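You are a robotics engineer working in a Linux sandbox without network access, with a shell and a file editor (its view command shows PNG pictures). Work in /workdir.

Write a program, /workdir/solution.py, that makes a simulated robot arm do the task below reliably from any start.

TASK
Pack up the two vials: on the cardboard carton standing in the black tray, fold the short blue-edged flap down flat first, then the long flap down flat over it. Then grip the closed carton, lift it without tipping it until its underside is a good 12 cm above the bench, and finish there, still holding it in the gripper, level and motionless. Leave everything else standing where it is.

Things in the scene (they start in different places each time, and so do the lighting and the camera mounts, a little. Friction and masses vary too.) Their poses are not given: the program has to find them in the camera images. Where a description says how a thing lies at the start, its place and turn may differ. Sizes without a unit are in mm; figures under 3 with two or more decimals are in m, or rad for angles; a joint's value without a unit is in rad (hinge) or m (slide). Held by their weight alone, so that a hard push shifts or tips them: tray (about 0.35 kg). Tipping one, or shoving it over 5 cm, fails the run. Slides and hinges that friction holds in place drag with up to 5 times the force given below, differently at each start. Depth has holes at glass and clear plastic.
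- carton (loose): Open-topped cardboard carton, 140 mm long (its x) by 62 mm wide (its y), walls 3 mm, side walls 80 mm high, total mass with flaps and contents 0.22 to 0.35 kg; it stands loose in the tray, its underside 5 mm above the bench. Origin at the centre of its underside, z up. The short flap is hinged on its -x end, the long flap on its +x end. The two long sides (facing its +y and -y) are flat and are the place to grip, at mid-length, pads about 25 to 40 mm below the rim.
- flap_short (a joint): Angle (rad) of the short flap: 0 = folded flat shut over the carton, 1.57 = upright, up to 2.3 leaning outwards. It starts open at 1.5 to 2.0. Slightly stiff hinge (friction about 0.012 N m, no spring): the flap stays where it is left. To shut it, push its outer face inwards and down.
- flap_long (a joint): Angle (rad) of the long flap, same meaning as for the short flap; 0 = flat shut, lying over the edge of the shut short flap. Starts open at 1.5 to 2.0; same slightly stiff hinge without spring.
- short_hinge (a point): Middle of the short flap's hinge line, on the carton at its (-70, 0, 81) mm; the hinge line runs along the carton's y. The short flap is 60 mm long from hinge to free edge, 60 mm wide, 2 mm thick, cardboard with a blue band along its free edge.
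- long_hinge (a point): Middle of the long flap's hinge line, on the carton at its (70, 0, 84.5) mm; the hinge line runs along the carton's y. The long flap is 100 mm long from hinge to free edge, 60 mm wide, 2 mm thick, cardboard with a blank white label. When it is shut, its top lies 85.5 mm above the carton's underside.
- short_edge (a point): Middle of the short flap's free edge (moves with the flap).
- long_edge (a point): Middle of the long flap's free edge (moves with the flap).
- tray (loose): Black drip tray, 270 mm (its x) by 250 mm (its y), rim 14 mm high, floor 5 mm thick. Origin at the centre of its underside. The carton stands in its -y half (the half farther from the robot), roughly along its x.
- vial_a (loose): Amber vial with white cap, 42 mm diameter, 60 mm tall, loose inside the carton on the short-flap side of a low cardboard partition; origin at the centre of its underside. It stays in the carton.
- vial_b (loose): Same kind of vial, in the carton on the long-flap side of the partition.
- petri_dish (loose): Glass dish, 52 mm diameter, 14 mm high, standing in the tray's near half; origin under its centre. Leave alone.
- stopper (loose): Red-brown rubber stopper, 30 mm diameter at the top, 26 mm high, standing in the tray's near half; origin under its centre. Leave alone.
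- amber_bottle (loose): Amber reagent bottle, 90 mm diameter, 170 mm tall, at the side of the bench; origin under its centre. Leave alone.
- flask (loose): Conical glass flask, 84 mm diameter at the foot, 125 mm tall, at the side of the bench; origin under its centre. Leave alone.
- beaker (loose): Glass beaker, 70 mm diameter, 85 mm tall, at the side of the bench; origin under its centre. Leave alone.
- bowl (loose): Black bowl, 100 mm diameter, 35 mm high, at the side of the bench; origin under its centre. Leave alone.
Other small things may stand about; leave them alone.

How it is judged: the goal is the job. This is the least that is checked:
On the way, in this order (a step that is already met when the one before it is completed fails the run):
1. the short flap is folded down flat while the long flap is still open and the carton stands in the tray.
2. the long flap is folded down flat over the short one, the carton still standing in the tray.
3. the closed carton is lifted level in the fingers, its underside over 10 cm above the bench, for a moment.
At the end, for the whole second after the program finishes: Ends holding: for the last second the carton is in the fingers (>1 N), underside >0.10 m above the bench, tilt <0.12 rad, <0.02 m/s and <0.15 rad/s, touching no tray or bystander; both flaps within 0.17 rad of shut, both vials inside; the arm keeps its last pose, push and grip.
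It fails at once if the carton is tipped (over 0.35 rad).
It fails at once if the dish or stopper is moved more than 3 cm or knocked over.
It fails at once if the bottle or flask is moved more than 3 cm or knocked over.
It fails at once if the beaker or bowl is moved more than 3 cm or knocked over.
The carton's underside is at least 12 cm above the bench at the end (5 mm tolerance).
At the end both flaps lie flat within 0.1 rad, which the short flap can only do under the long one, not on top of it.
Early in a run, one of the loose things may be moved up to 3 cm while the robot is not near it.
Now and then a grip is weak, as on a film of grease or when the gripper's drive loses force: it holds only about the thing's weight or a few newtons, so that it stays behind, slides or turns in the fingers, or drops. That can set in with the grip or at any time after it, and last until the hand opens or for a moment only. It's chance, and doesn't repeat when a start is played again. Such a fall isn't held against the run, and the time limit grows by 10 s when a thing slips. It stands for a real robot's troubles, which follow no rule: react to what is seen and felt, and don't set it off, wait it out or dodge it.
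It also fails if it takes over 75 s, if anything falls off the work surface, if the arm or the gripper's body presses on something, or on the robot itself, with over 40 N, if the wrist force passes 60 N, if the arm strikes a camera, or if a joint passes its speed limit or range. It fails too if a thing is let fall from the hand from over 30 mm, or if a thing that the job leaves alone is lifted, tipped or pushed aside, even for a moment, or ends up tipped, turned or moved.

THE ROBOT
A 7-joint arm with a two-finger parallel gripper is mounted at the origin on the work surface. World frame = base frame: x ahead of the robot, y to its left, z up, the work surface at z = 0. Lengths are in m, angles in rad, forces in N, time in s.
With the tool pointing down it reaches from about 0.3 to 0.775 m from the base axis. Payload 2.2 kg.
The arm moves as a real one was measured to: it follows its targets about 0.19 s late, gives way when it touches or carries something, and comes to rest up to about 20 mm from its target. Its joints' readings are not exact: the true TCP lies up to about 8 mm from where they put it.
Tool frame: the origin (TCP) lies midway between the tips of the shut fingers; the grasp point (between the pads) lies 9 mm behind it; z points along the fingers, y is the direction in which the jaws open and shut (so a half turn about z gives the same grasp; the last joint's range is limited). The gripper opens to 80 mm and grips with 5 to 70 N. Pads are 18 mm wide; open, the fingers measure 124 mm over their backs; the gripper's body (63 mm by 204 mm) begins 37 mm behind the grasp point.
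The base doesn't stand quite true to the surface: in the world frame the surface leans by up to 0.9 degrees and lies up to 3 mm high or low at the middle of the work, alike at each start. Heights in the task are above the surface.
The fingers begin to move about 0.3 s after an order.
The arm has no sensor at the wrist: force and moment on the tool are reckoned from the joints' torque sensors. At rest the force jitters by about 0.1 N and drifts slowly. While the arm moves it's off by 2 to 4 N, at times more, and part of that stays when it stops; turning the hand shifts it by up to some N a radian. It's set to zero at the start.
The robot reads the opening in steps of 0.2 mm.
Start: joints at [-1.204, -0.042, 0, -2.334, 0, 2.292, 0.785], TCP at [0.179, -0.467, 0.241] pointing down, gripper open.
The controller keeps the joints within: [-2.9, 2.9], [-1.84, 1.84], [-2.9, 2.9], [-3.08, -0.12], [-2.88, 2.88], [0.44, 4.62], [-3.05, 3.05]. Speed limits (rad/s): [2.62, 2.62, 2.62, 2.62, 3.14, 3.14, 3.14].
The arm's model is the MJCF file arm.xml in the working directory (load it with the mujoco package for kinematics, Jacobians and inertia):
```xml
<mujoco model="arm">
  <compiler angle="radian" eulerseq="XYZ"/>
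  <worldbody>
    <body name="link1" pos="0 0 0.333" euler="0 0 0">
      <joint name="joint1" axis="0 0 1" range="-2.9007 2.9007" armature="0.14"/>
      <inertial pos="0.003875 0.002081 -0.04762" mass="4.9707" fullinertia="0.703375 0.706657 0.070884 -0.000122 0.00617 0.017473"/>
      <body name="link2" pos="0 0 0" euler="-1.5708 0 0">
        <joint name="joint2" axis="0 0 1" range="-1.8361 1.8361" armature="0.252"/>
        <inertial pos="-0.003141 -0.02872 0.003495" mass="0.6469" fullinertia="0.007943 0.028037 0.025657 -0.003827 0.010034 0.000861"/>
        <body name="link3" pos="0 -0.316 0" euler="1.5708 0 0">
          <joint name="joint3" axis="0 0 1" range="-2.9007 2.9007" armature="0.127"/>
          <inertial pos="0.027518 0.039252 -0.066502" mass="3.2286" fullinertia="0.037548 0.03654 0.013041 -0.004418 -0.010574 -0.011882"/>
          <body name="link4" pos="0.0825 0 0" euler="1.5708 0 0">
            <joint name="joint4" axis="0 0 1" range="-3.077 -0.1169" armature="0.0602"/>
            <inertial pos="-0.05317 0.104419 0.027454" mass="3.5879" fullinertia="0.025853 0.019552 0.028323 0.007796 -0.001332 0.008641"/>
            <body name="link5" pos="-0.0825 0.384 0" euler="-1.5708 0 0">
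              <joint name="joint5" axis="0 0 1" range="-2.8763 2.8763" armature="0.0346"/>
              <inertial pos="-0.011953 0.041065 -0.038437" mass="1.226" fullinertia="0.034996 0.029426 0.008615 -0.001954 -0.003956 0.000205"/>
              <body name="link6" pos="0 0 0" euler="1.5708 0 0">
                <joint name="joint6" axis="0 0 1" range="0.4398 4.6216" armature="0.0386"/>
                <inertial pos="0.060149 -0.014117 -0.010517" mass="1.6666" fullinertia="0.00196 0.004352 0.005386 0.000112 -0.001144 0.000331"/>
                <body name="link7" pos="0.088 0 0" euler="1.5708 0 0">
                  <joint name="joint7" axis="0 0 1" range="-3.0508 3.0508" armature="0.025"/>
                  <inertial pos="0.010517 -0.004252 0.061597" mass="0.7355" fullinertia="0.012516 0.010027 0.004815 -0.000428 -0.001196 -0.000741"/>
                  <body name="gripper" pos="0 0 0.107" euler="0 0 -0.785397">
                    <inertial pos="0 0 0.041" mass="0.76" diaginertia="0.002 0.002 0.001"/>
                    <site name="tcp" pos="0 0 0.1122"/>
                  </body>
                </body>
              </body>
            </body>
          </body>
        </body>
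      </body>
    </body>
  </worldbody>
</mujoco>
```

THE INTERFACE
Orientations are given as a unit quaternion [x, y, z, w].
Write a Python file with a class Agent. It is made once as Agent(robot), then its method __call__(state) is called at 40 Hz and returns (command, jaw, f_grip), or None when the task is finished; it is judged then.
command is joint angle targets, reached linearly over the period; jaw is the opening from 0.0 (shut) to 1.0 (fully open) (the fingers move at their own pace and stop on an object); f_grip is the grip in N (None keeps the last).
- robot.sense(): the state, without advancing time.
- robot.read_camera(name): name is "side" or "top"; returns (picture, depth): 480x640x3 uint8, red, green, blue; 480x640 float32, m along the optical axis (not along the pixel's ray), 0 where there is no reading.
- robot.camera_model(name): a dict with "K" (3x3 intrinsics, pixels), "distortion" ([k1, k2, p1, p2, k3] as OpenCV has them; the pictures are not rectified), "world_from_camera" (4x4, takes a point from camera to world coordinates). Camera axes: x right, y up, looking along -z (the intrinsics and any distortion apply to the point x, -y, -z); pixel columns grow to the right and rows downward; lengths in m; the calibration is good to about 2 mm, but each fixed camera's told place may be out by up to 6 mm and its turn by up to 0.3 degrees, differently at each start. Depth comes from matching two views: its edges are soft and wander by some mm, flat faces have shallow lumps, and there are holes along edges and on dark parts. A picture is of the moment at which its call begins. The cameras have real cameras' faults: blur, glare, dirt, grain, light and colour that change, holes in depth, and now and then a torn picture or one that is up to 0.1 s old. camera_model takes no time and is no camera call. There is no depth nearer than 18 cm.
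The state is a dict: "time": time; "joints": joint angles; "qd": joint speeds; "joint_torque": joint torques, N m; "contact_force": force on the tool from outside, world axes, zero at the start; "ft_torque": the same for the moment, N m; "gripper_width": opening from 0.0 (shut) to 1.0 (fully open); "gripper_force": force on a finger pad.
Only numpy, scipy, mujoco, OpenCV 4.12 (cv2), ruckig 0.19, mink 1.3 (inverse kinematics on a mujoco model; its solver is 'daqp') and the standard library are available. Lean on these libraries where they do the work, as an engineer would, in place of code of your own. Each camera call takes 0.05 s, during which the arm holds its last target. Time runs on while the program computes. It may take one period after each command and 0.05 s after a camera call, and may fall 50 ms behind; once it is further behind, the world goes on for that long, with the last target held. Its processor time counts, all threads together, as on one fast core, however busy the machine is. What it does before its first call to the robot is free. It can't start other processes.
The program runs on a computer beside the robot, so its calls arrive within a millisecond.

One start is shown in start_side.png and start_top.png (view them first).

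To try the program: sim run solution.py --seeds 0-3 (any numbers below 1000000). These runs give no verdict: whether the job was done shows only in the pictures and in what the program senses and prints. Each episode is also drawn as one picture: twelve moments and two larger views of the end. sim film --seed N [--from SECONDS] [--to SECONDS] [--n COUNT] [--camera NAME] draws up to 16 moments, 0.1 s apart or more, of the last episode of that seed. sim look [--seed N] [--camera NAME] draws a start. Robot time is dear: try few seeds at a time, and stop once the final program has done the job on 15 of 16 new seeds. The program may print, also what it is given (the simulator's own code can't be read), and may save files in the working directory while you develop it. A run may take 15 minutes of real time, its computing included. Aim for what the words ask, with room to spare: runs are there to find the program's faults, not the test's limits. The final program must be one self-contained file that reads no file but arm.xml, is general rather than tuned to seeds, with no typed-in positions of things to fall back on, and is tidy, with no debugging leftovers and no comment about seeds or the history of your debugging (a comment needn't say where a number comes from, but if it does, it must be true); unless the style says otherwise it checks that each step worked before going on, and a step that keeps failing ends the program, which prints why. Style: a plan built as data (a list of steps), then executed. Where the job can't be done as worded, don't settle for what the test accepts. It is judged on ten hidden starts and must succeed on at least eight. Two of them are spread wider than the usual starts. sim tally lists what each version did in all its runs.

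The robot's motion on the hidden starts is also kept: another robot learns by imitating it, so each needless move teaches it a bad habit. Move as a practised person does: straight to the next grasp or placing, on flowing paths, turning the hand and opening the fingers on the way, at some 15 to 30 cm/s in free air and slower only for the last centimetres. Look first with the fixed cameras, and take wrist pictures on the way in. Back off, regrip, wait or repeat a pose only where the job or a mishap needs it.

View /workdir/start_side.png

View /workdir/start_top.png

```bash
cd /workdir; ls -la; sim --help; sim run --help; sim film --help; sim look --help; nproc; python -V; pip list 2>/dev/null
```

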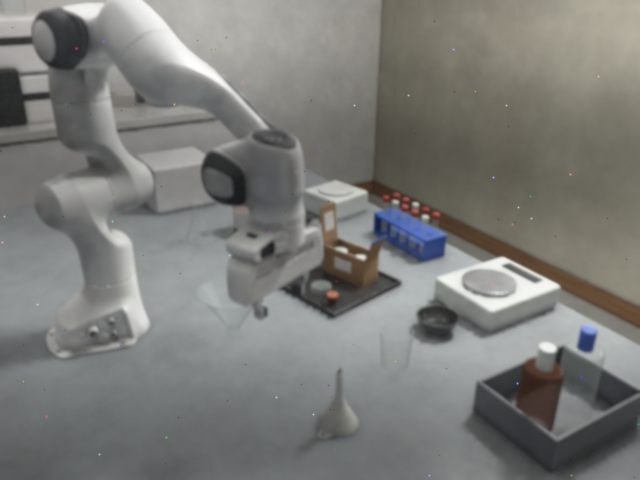

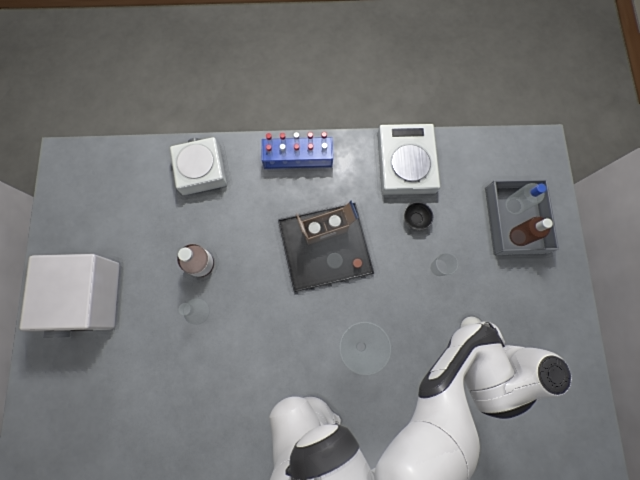

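```text
total 576
drwxr-xr-x  3 agent agent   4096 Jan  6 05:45 .
drwxr-xr-x 23 root  root    4096 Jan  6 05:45 ..
-rw-r--r--  1 agent agent   2538 Jan  1  1970 arm.xml
drwxr-xr-x  2 agent agent   4096 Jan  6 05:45 pics
-rw-r--r--  1 agent agent 279014 Jan  1  1970 start_side.png
-rw-r--r--  1 agent agent 287694 Jan  1  1970 start_top.png
usage: sim [-h] {run,look,film,tally} ...

positional arguments:
  {run,look,film,tally}

options:
  -h, --help            show this help message and exit
usage: sim run [-h] [--seeds SEEDS] [--film] program

positional arguments:
  program

options:
  -h, --help     show this help message and exit
  --seeds SEEDS
  --film
usage: sim film [-h] [--seed SEED] [--from START] [--to STOP] [--n N]
                [--camera CAMERA]

options:
  -h, --help       show this help message and exit
  --seed SEED
  --from START
  --to STOP
  --n N
  --camera CAMERA
usage: sim look [-h] [--seed SEED] [--camera CAMERA]

options:
  -h, --help       show this help message and exit
  --seed SEED
  --camera CAMERA
4
Python 3.13.15
```

```bash
cd /workdir; mkdir -p data dev; cat > dev/probe.py <<'E'
import numpy as np, pickle, time, os
class Agent:
    def __init__(s, robot):
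        s.r=robot
        d={}
        for n in ('top','side'):
            d[n]=dict(m=robot.camera_model(n), f=[robot.read_camera(n) for _ in range(4)])
        d['s']=robot.sense()
        i=len([f for f in os.listdir('data') if f.startswith('p')])
        k=int(abs(d['top']['m']['world_from_camera'][0][3])*1e7)
        pickle.dump(d,open(f'data/p{i}_{k}.pkl','wb'))
        print(i,k,d['s'],d['top']['m'],d['side']['m'])
    def __call__(s,st): return None
E
sim run dev/probe.py --seeds 0; ls data pics
```

```text
seed 0: ran (1.7 s)
  peaks (forces smoothed over 0.04 s; joint_speed as a share of its limit): {'wrist_N': 0.05, 'joint_speed': 0.0}
  printed:
    0 2834983 {'time': 0.4, 'joints': array([-1.20410183e+00, -3.51444929e-02,  9.85467774e-05, -2.33364154e+00,
           -1.89618911e-05,  2.29257351e+00,  7.85404164e-01]), 'qd': array([ 0.00031065,  0.00057686,  0.00298385, -0.00104345,  0.00031524,
           -0.00185716, -0.00077236]), 'joint_torque': array([ 1.82543227e-02, -2.76494271e+01, -3.65804310e-02,  2.12102163e+01,
            4.59029587e-01,  2.41150154e+00, -6.47741550e-02]), 'contact_force': array([-0.01916174, -0.18336641,  0.07559002]), 'ft_torque': array([-0.04068565,  0.01111844, -0.01543364]), 'gripper_force': 0.0, 'gripper_width': 1.0006211180124223} {'K': array([[388.57,   0.  , 314.81],
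           [  0.  , 388.52, 244.15],
           [  0.  ,   0.  ,   1.  ]]), 'distortion': array([-0.04981,  0.05189, -0.00034,  0.00079, -0.01515]), 'world_from_camera': array([[-0.02567088,  0.97810303, -0.20653199,  0.28349831],
           [-0.99963095, -0.02695264, -0.00339441, -0.03262871],
           [-0.00888666,  0.20636863,  0.97843396,  1.24516281],
           [ 0.        ,  0.        ,  0.        ,  1.        ]])} {'K': array([[608.82666667,   0.        , 312.39333333],
           [  0.        , 608.30666667, 233.68666667],
           [  0.        ,   0.        ,   1.        ]]), 'distortion': array([0., 0., 0., 0., 0.]), 'world_from_camera': array([[ 0.85513225,  0.19904591, -0.4786748 , -0.23812052],
           [-0.51838572,  0.33723636, -0.78584215, -1.27481152],
           [ 0.00500788,  0.92013714,  0.39156424,  0.74707632],
           [ 0.        ,  0.        ,  0.        ,  1.        ]])}
1 run
data:
p0_2834983.pkl

pics:
```

```bash
cd /workdir; sim run dev/probe.py --seeds 1-11 | grep -A3 '^seed' | grep -E '^seed|^    [0-9]' | cut -c1-40; ls data pics; cat > dev/v.py <<'E'
import pickle,glob,cv2,numpy as np
rows=[]
for f in sorted(glob.glob('data/p*.pkl'),key=lambda s:int(s.split('/p')[1].split('_')[0])):
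    d=pickle.load(open(f,'rb'))
    r=[]
    for n,w in (('top',60),('side',80)):
        m=d[n]['m'];T=np.linalg.inv(m['world_from_camera']);p=T@[0.6,0,0.05,1];K=m['K']
        u=int(K[0,0]*p[0]/-p[2]+K[0,2]);v=int(K[1,1]*p[1]/p[2]+K[1,2])
        im,de=d[n]['f'][0]
        c=im[v-w:v+w,u-w:u+w,::-1];dd=de[v-w:v+w,u-w:u+w]
        md=np.median(dd[dd>0]);dc=cv2.applyColorMap(np.clip((dd-md)*(700 if n=='top' else 400)+160,0,255).astype('u1'),cv2.COLORMAP_TURBO);dc[dd==0]=0
        r+=[cv2.resize(c,(400,400),interpolation=cv2.INTER_CUBIC),cv2.resize(dc,(400,400),interpolation=cv2.INTER_NEAREST)]
    rows.append(np.hstack(r))
for i in range(0,len(rows),4): cv2.imwrite(f'dev/a{i//4}.png',np.vstack(rows[i:i+4]))
E
python dev/v.py
```

View /workdir/dev/a0.png

View /workdir/dev/a1.png

View /workdir/dev/a2.png

```text
seed 1: ran (1.7 s)
    4 2659941 {'time': 0.4, 'joints': ar
seed 2: ran (1.7 s)
    1 2774240 {'time': 0.4, 'joints': ar
seed 3: ran (1.7 s)
    2 2904538 {'time': 0.4, 'joints': ar
seed 4: ran (1.7 s)
    3 2670505 {'time': 0.4, 'joints': ar
seed 5: ran (1.7 s)
    6 2759466 {'time': 0.4, 'joints': ar
seed 6: ran (1.7 s)
    5 3031134 {'time': 0.4, 'joints': ar
seed 7: ran (1.7 s)
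    8 2627890 {'time': 0.4, 'joints': ar
seed 8: ran (1.7 s)
    7 2979466 {'time': 0.4, 'joints': ar
seed 9: ran (1.7 s)
    10 2763605 {'time': 0.4, 'joints': a
seed 10: ran (1.7 s)
    9 3028018 {'time': 0.4, 'joints': ar
seed 11: ran (1.7 s)
    11 2729567 {'time': 0.4, 'joints': a
data:
p0_2834983.pkl
p10_2763605.pkl
p11_2729567.pkl
p1_2774240.pkl
p2_2904538.pkl
p3_2670505.pkl
p4_2659941.pkl
p5_3031134.pkl
p6_2759466.pkl
p7_2979466.pkl
p8_2627890.pkl
p9_3028018.pkl

pics:
```

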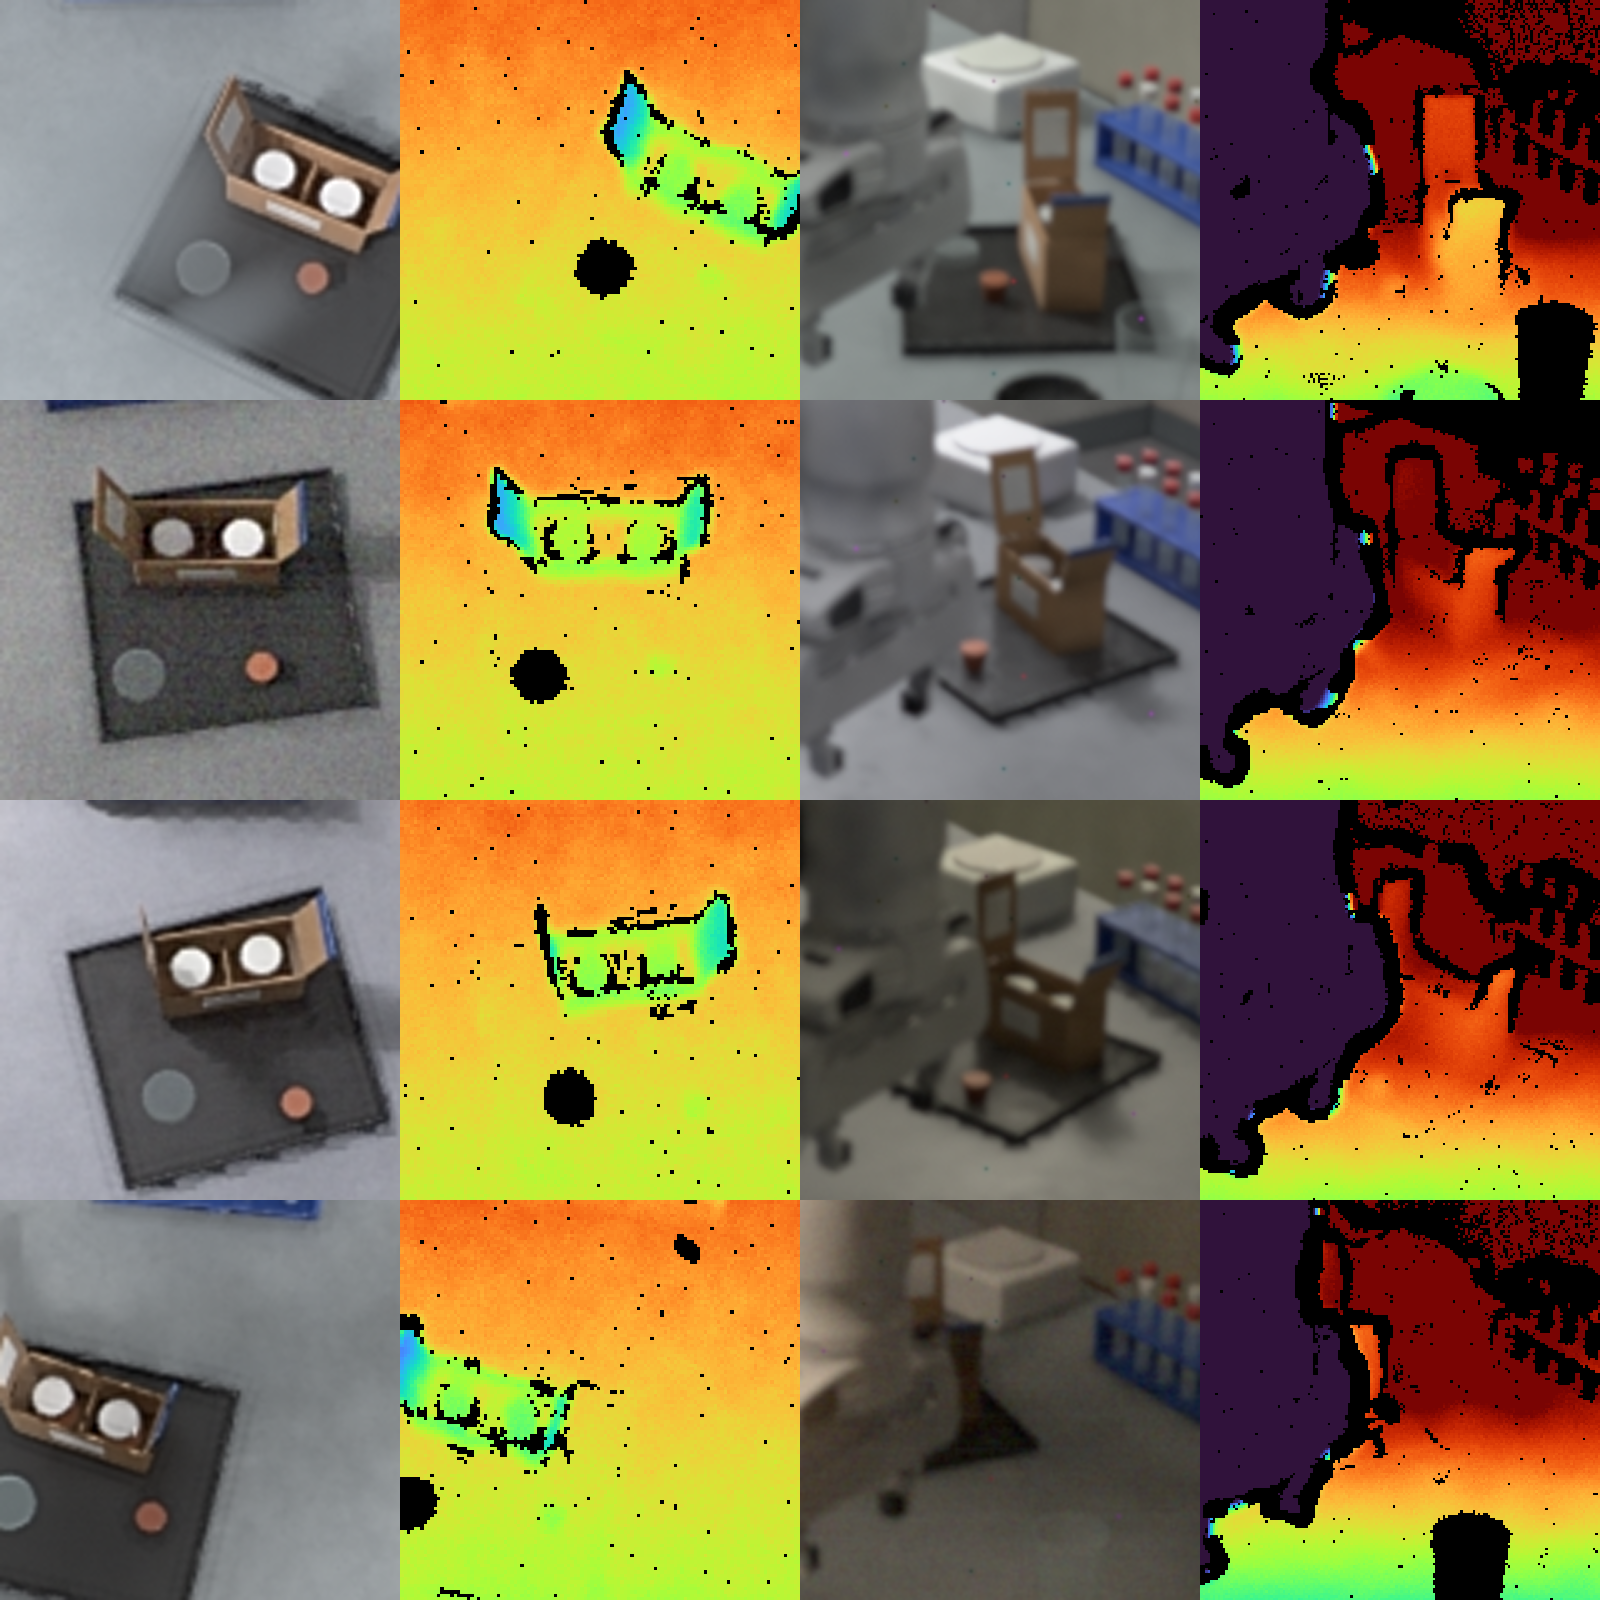

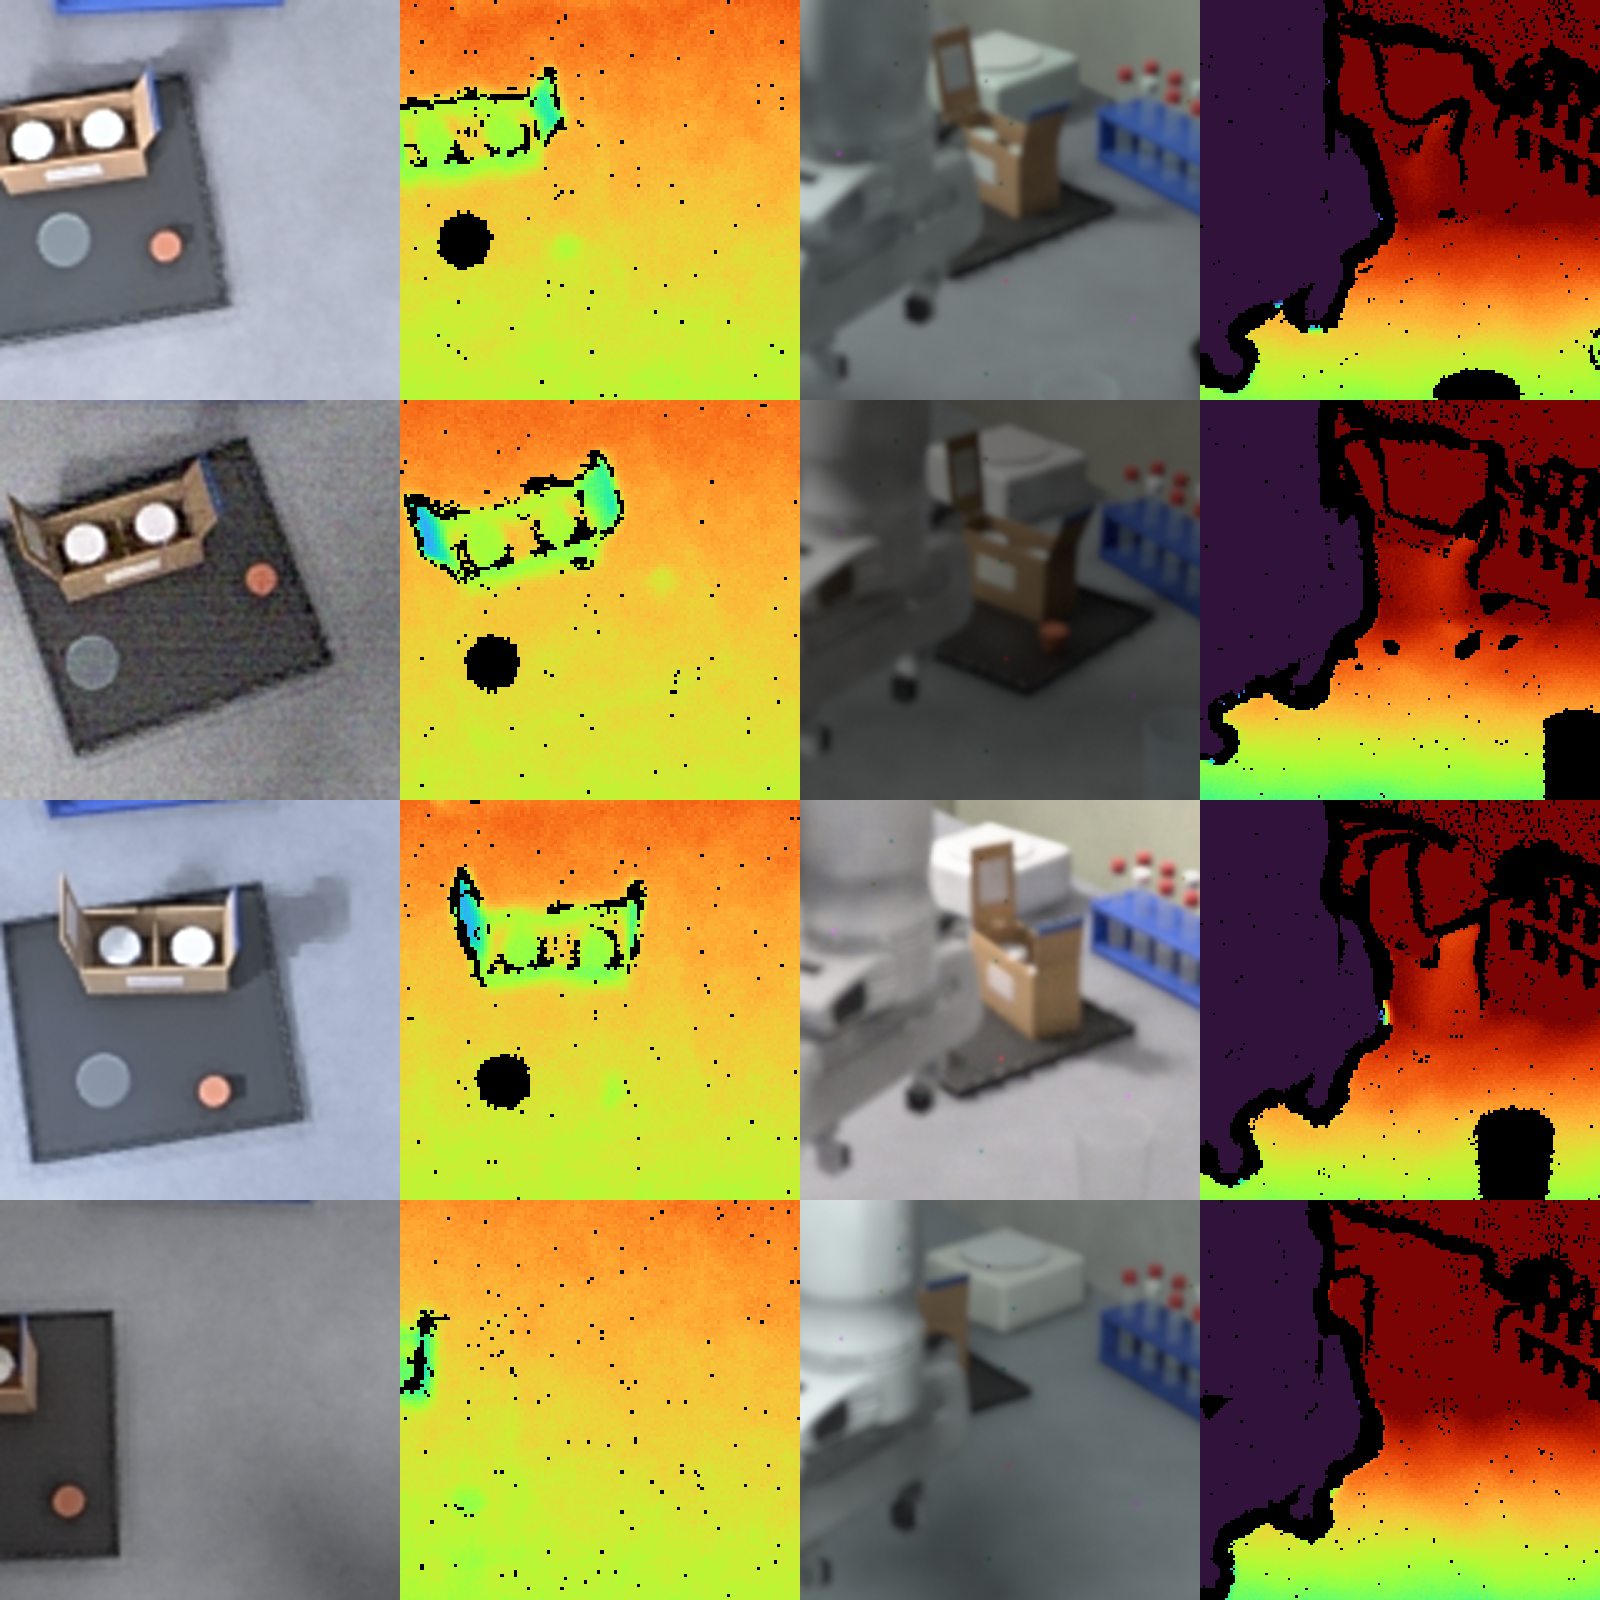

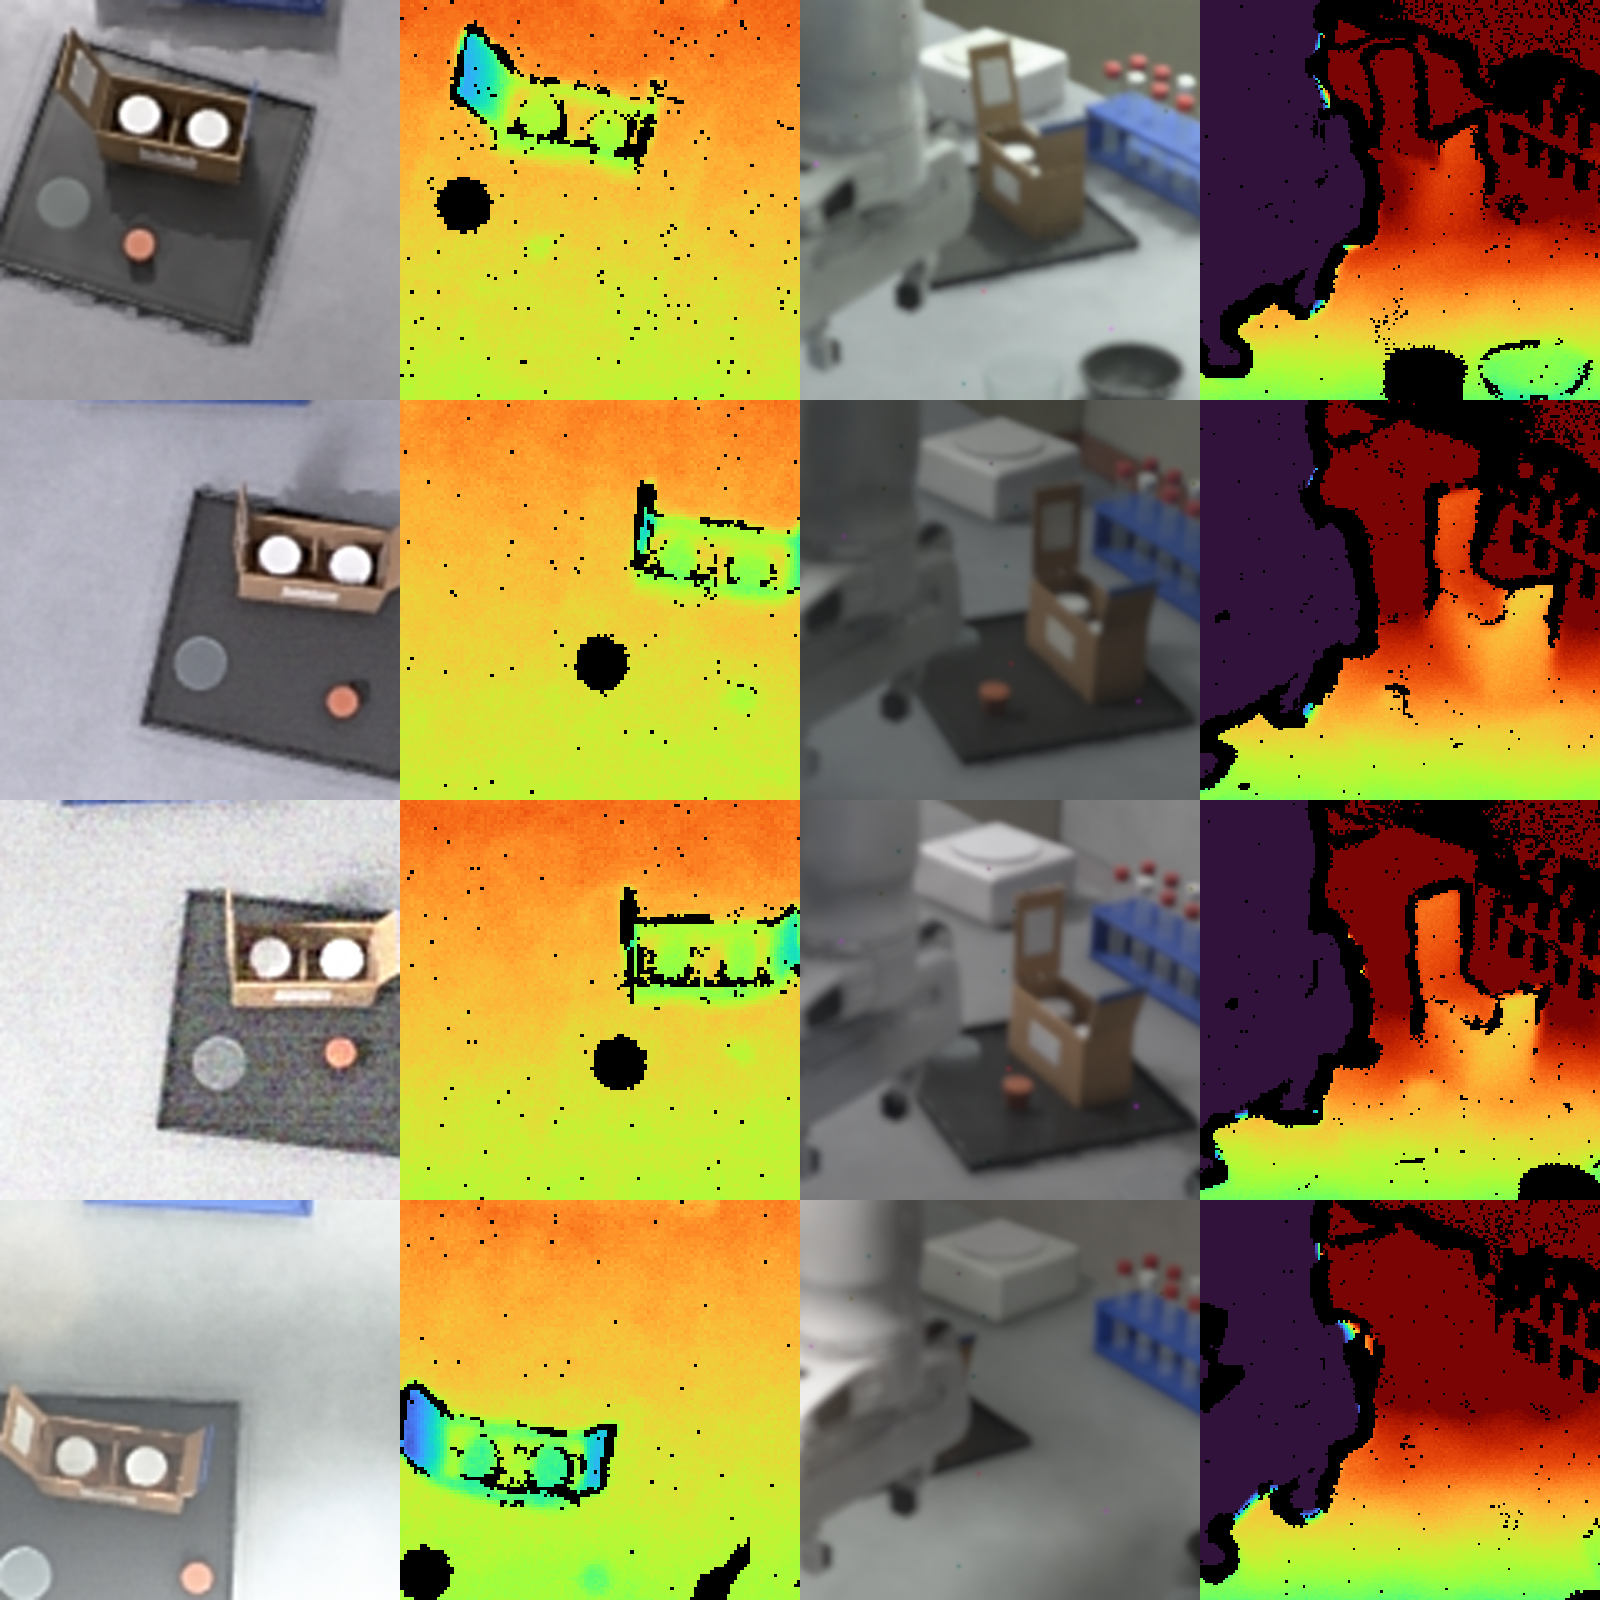

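```bash
cd /workdir; cat > dev/plane.py <<'E'
import pickle,glob,cv2,numpy as np
def cloud(m,de):
    v,u=np.mgrid[:480,:640]
    n=cv2.undistortPoints(np.c_[u.ravel(),v.ravel()].astype('f4')[:,None],m['K'],m['distortion'])[:,0]
    r=np.c_[n[:,0],-n[:,1],-np.ones(len(n))]
    T=m['world_from_camera']
    return (r*de.reshape(-1,1))@T[:3,:3].T+T[:3,3]
if __name__=='__main__':
  for f in sorted(glob.glob('data/p*.pkl')):
    d=pickle.load(open(f,'rb'));o=f[5:9]
    for n in('top','side'):
        de=d[n]['f'][0][1];P=cloud(d[n]['m'],de)
        P=P[(de.ravel()>0)&(abs(P[:,2])<.025)&(abs(P[:,0]-.5)<.3)&(abs(P[:,1])<.45)]
        A=np.c_[P[:,0]-.6,P[:,1],np.ones(len(P))];k=np.ones(len(P),bool)
        for t in(.01,.006,.004,.003,.003):
            c=np.linalg.lstsq(A[k],P[k,2],rcond=None)[0];k=abs(A@c-P[:,2])<t
        d2=d[n]['f'][1][1];ok=(de>0)&(d2>0)&(de<1.6)
        o+=f' {n} {np.round(c*1e3,1)} in {k.mean():.2f} tn {np.median(abs(de-d2)[ok])*1e3:.1f}'
    print(o)
E
python dev/plane.py; python -c "
import mink,ruckig,mujoco;print(mujoco.__version__);import inspect;print(inspect.signature(mink.solve_ik));print(inspect.signature(mink.FrameTask.__init__))"
```

```text
p0_2 top [-1.7  6.6 -3.6] in 0.55 tn 2.8 side [ 0.7 12.3 -5. ] in 0.46 tn 3.1
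p10_ top [3.9 4.5 2.7] in 0.54 tn 2.9 side [ 4.5 10.4 -2. ] in 0.47 tn 3.1
p11_ top [-2.8  5.6 -2.3] in 0.53 tn 3.0 side [-0.4  7.5  4.8] in 0.55 tn 3.2
p1_2 top [5.2 6.8 2. ] in 0.55 tn 2.9 side [10.2  9.   4.5] in 0.58 tn 3.1
p2_2 top [1.6 3.2 0.5] in 0.55 tn 2.9 side [ 4.   0.6 -8.3] in 0.52 tn 3.1
p3_2 top [  1.    7.4 -11.7] in 0.54 tn 2.9 side [-2.9 10.7 -0.9] in 0.57 tn 3.2
p4_2 top [ 0.7 12.8 -6.3] in 0.54 tn 3.0 side [-5.9  7.8 -6.4] in 0.50 tn 3.2
p5_3 top [3.8 2.5 3.8] in 0.56 tn 3.1 side [1.8 5.4 1.5] in 0.52 tn 3.2
p6_2 top [ 1.8  7.6 -3.9] in 0.54 tn 2.9 side [-1.  13.   6.1] in 0.54 tn 3.1
p7_2 top [ 1.8  9.  -6.9] in 0.56 tn 3.1 side [-0.9  3.9 -4.8] in 0.53 tn 3.2
p8_2 top [5. 6. 6.] in 0.55 tn 2.8 side [ 5.7  4.6 -3.6] in 0.52 tn 3.1
p9_3 top [-0.7 10.6 -2.9] in 0.54 tn 2.9 side [-0.3 15.8  1.2] in 0.56 tn 3.1
3.10.0
(configuration: mink.configuration.Configuration, tasks: Sequence[mink.tasks.task.BaseTask], dt: float, solver: str, damping: float = 1e-12, safety_break: bool = False, limits: Optional[Sequence[mink.limits.limit.Limit]] = None, constraints: Optional[Sequence[mink.tasks.task.Task]] = None, **kwargs) -> numpy.ndarray
(self, frame_name: 'str | int', frame_type: 'str', position_cost: 'npt.ArrayLike', orientation_cost: 'npt.ArrayLike', gain: 'float' = 1.0, lm_damping: 'float' = 0.0)
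```

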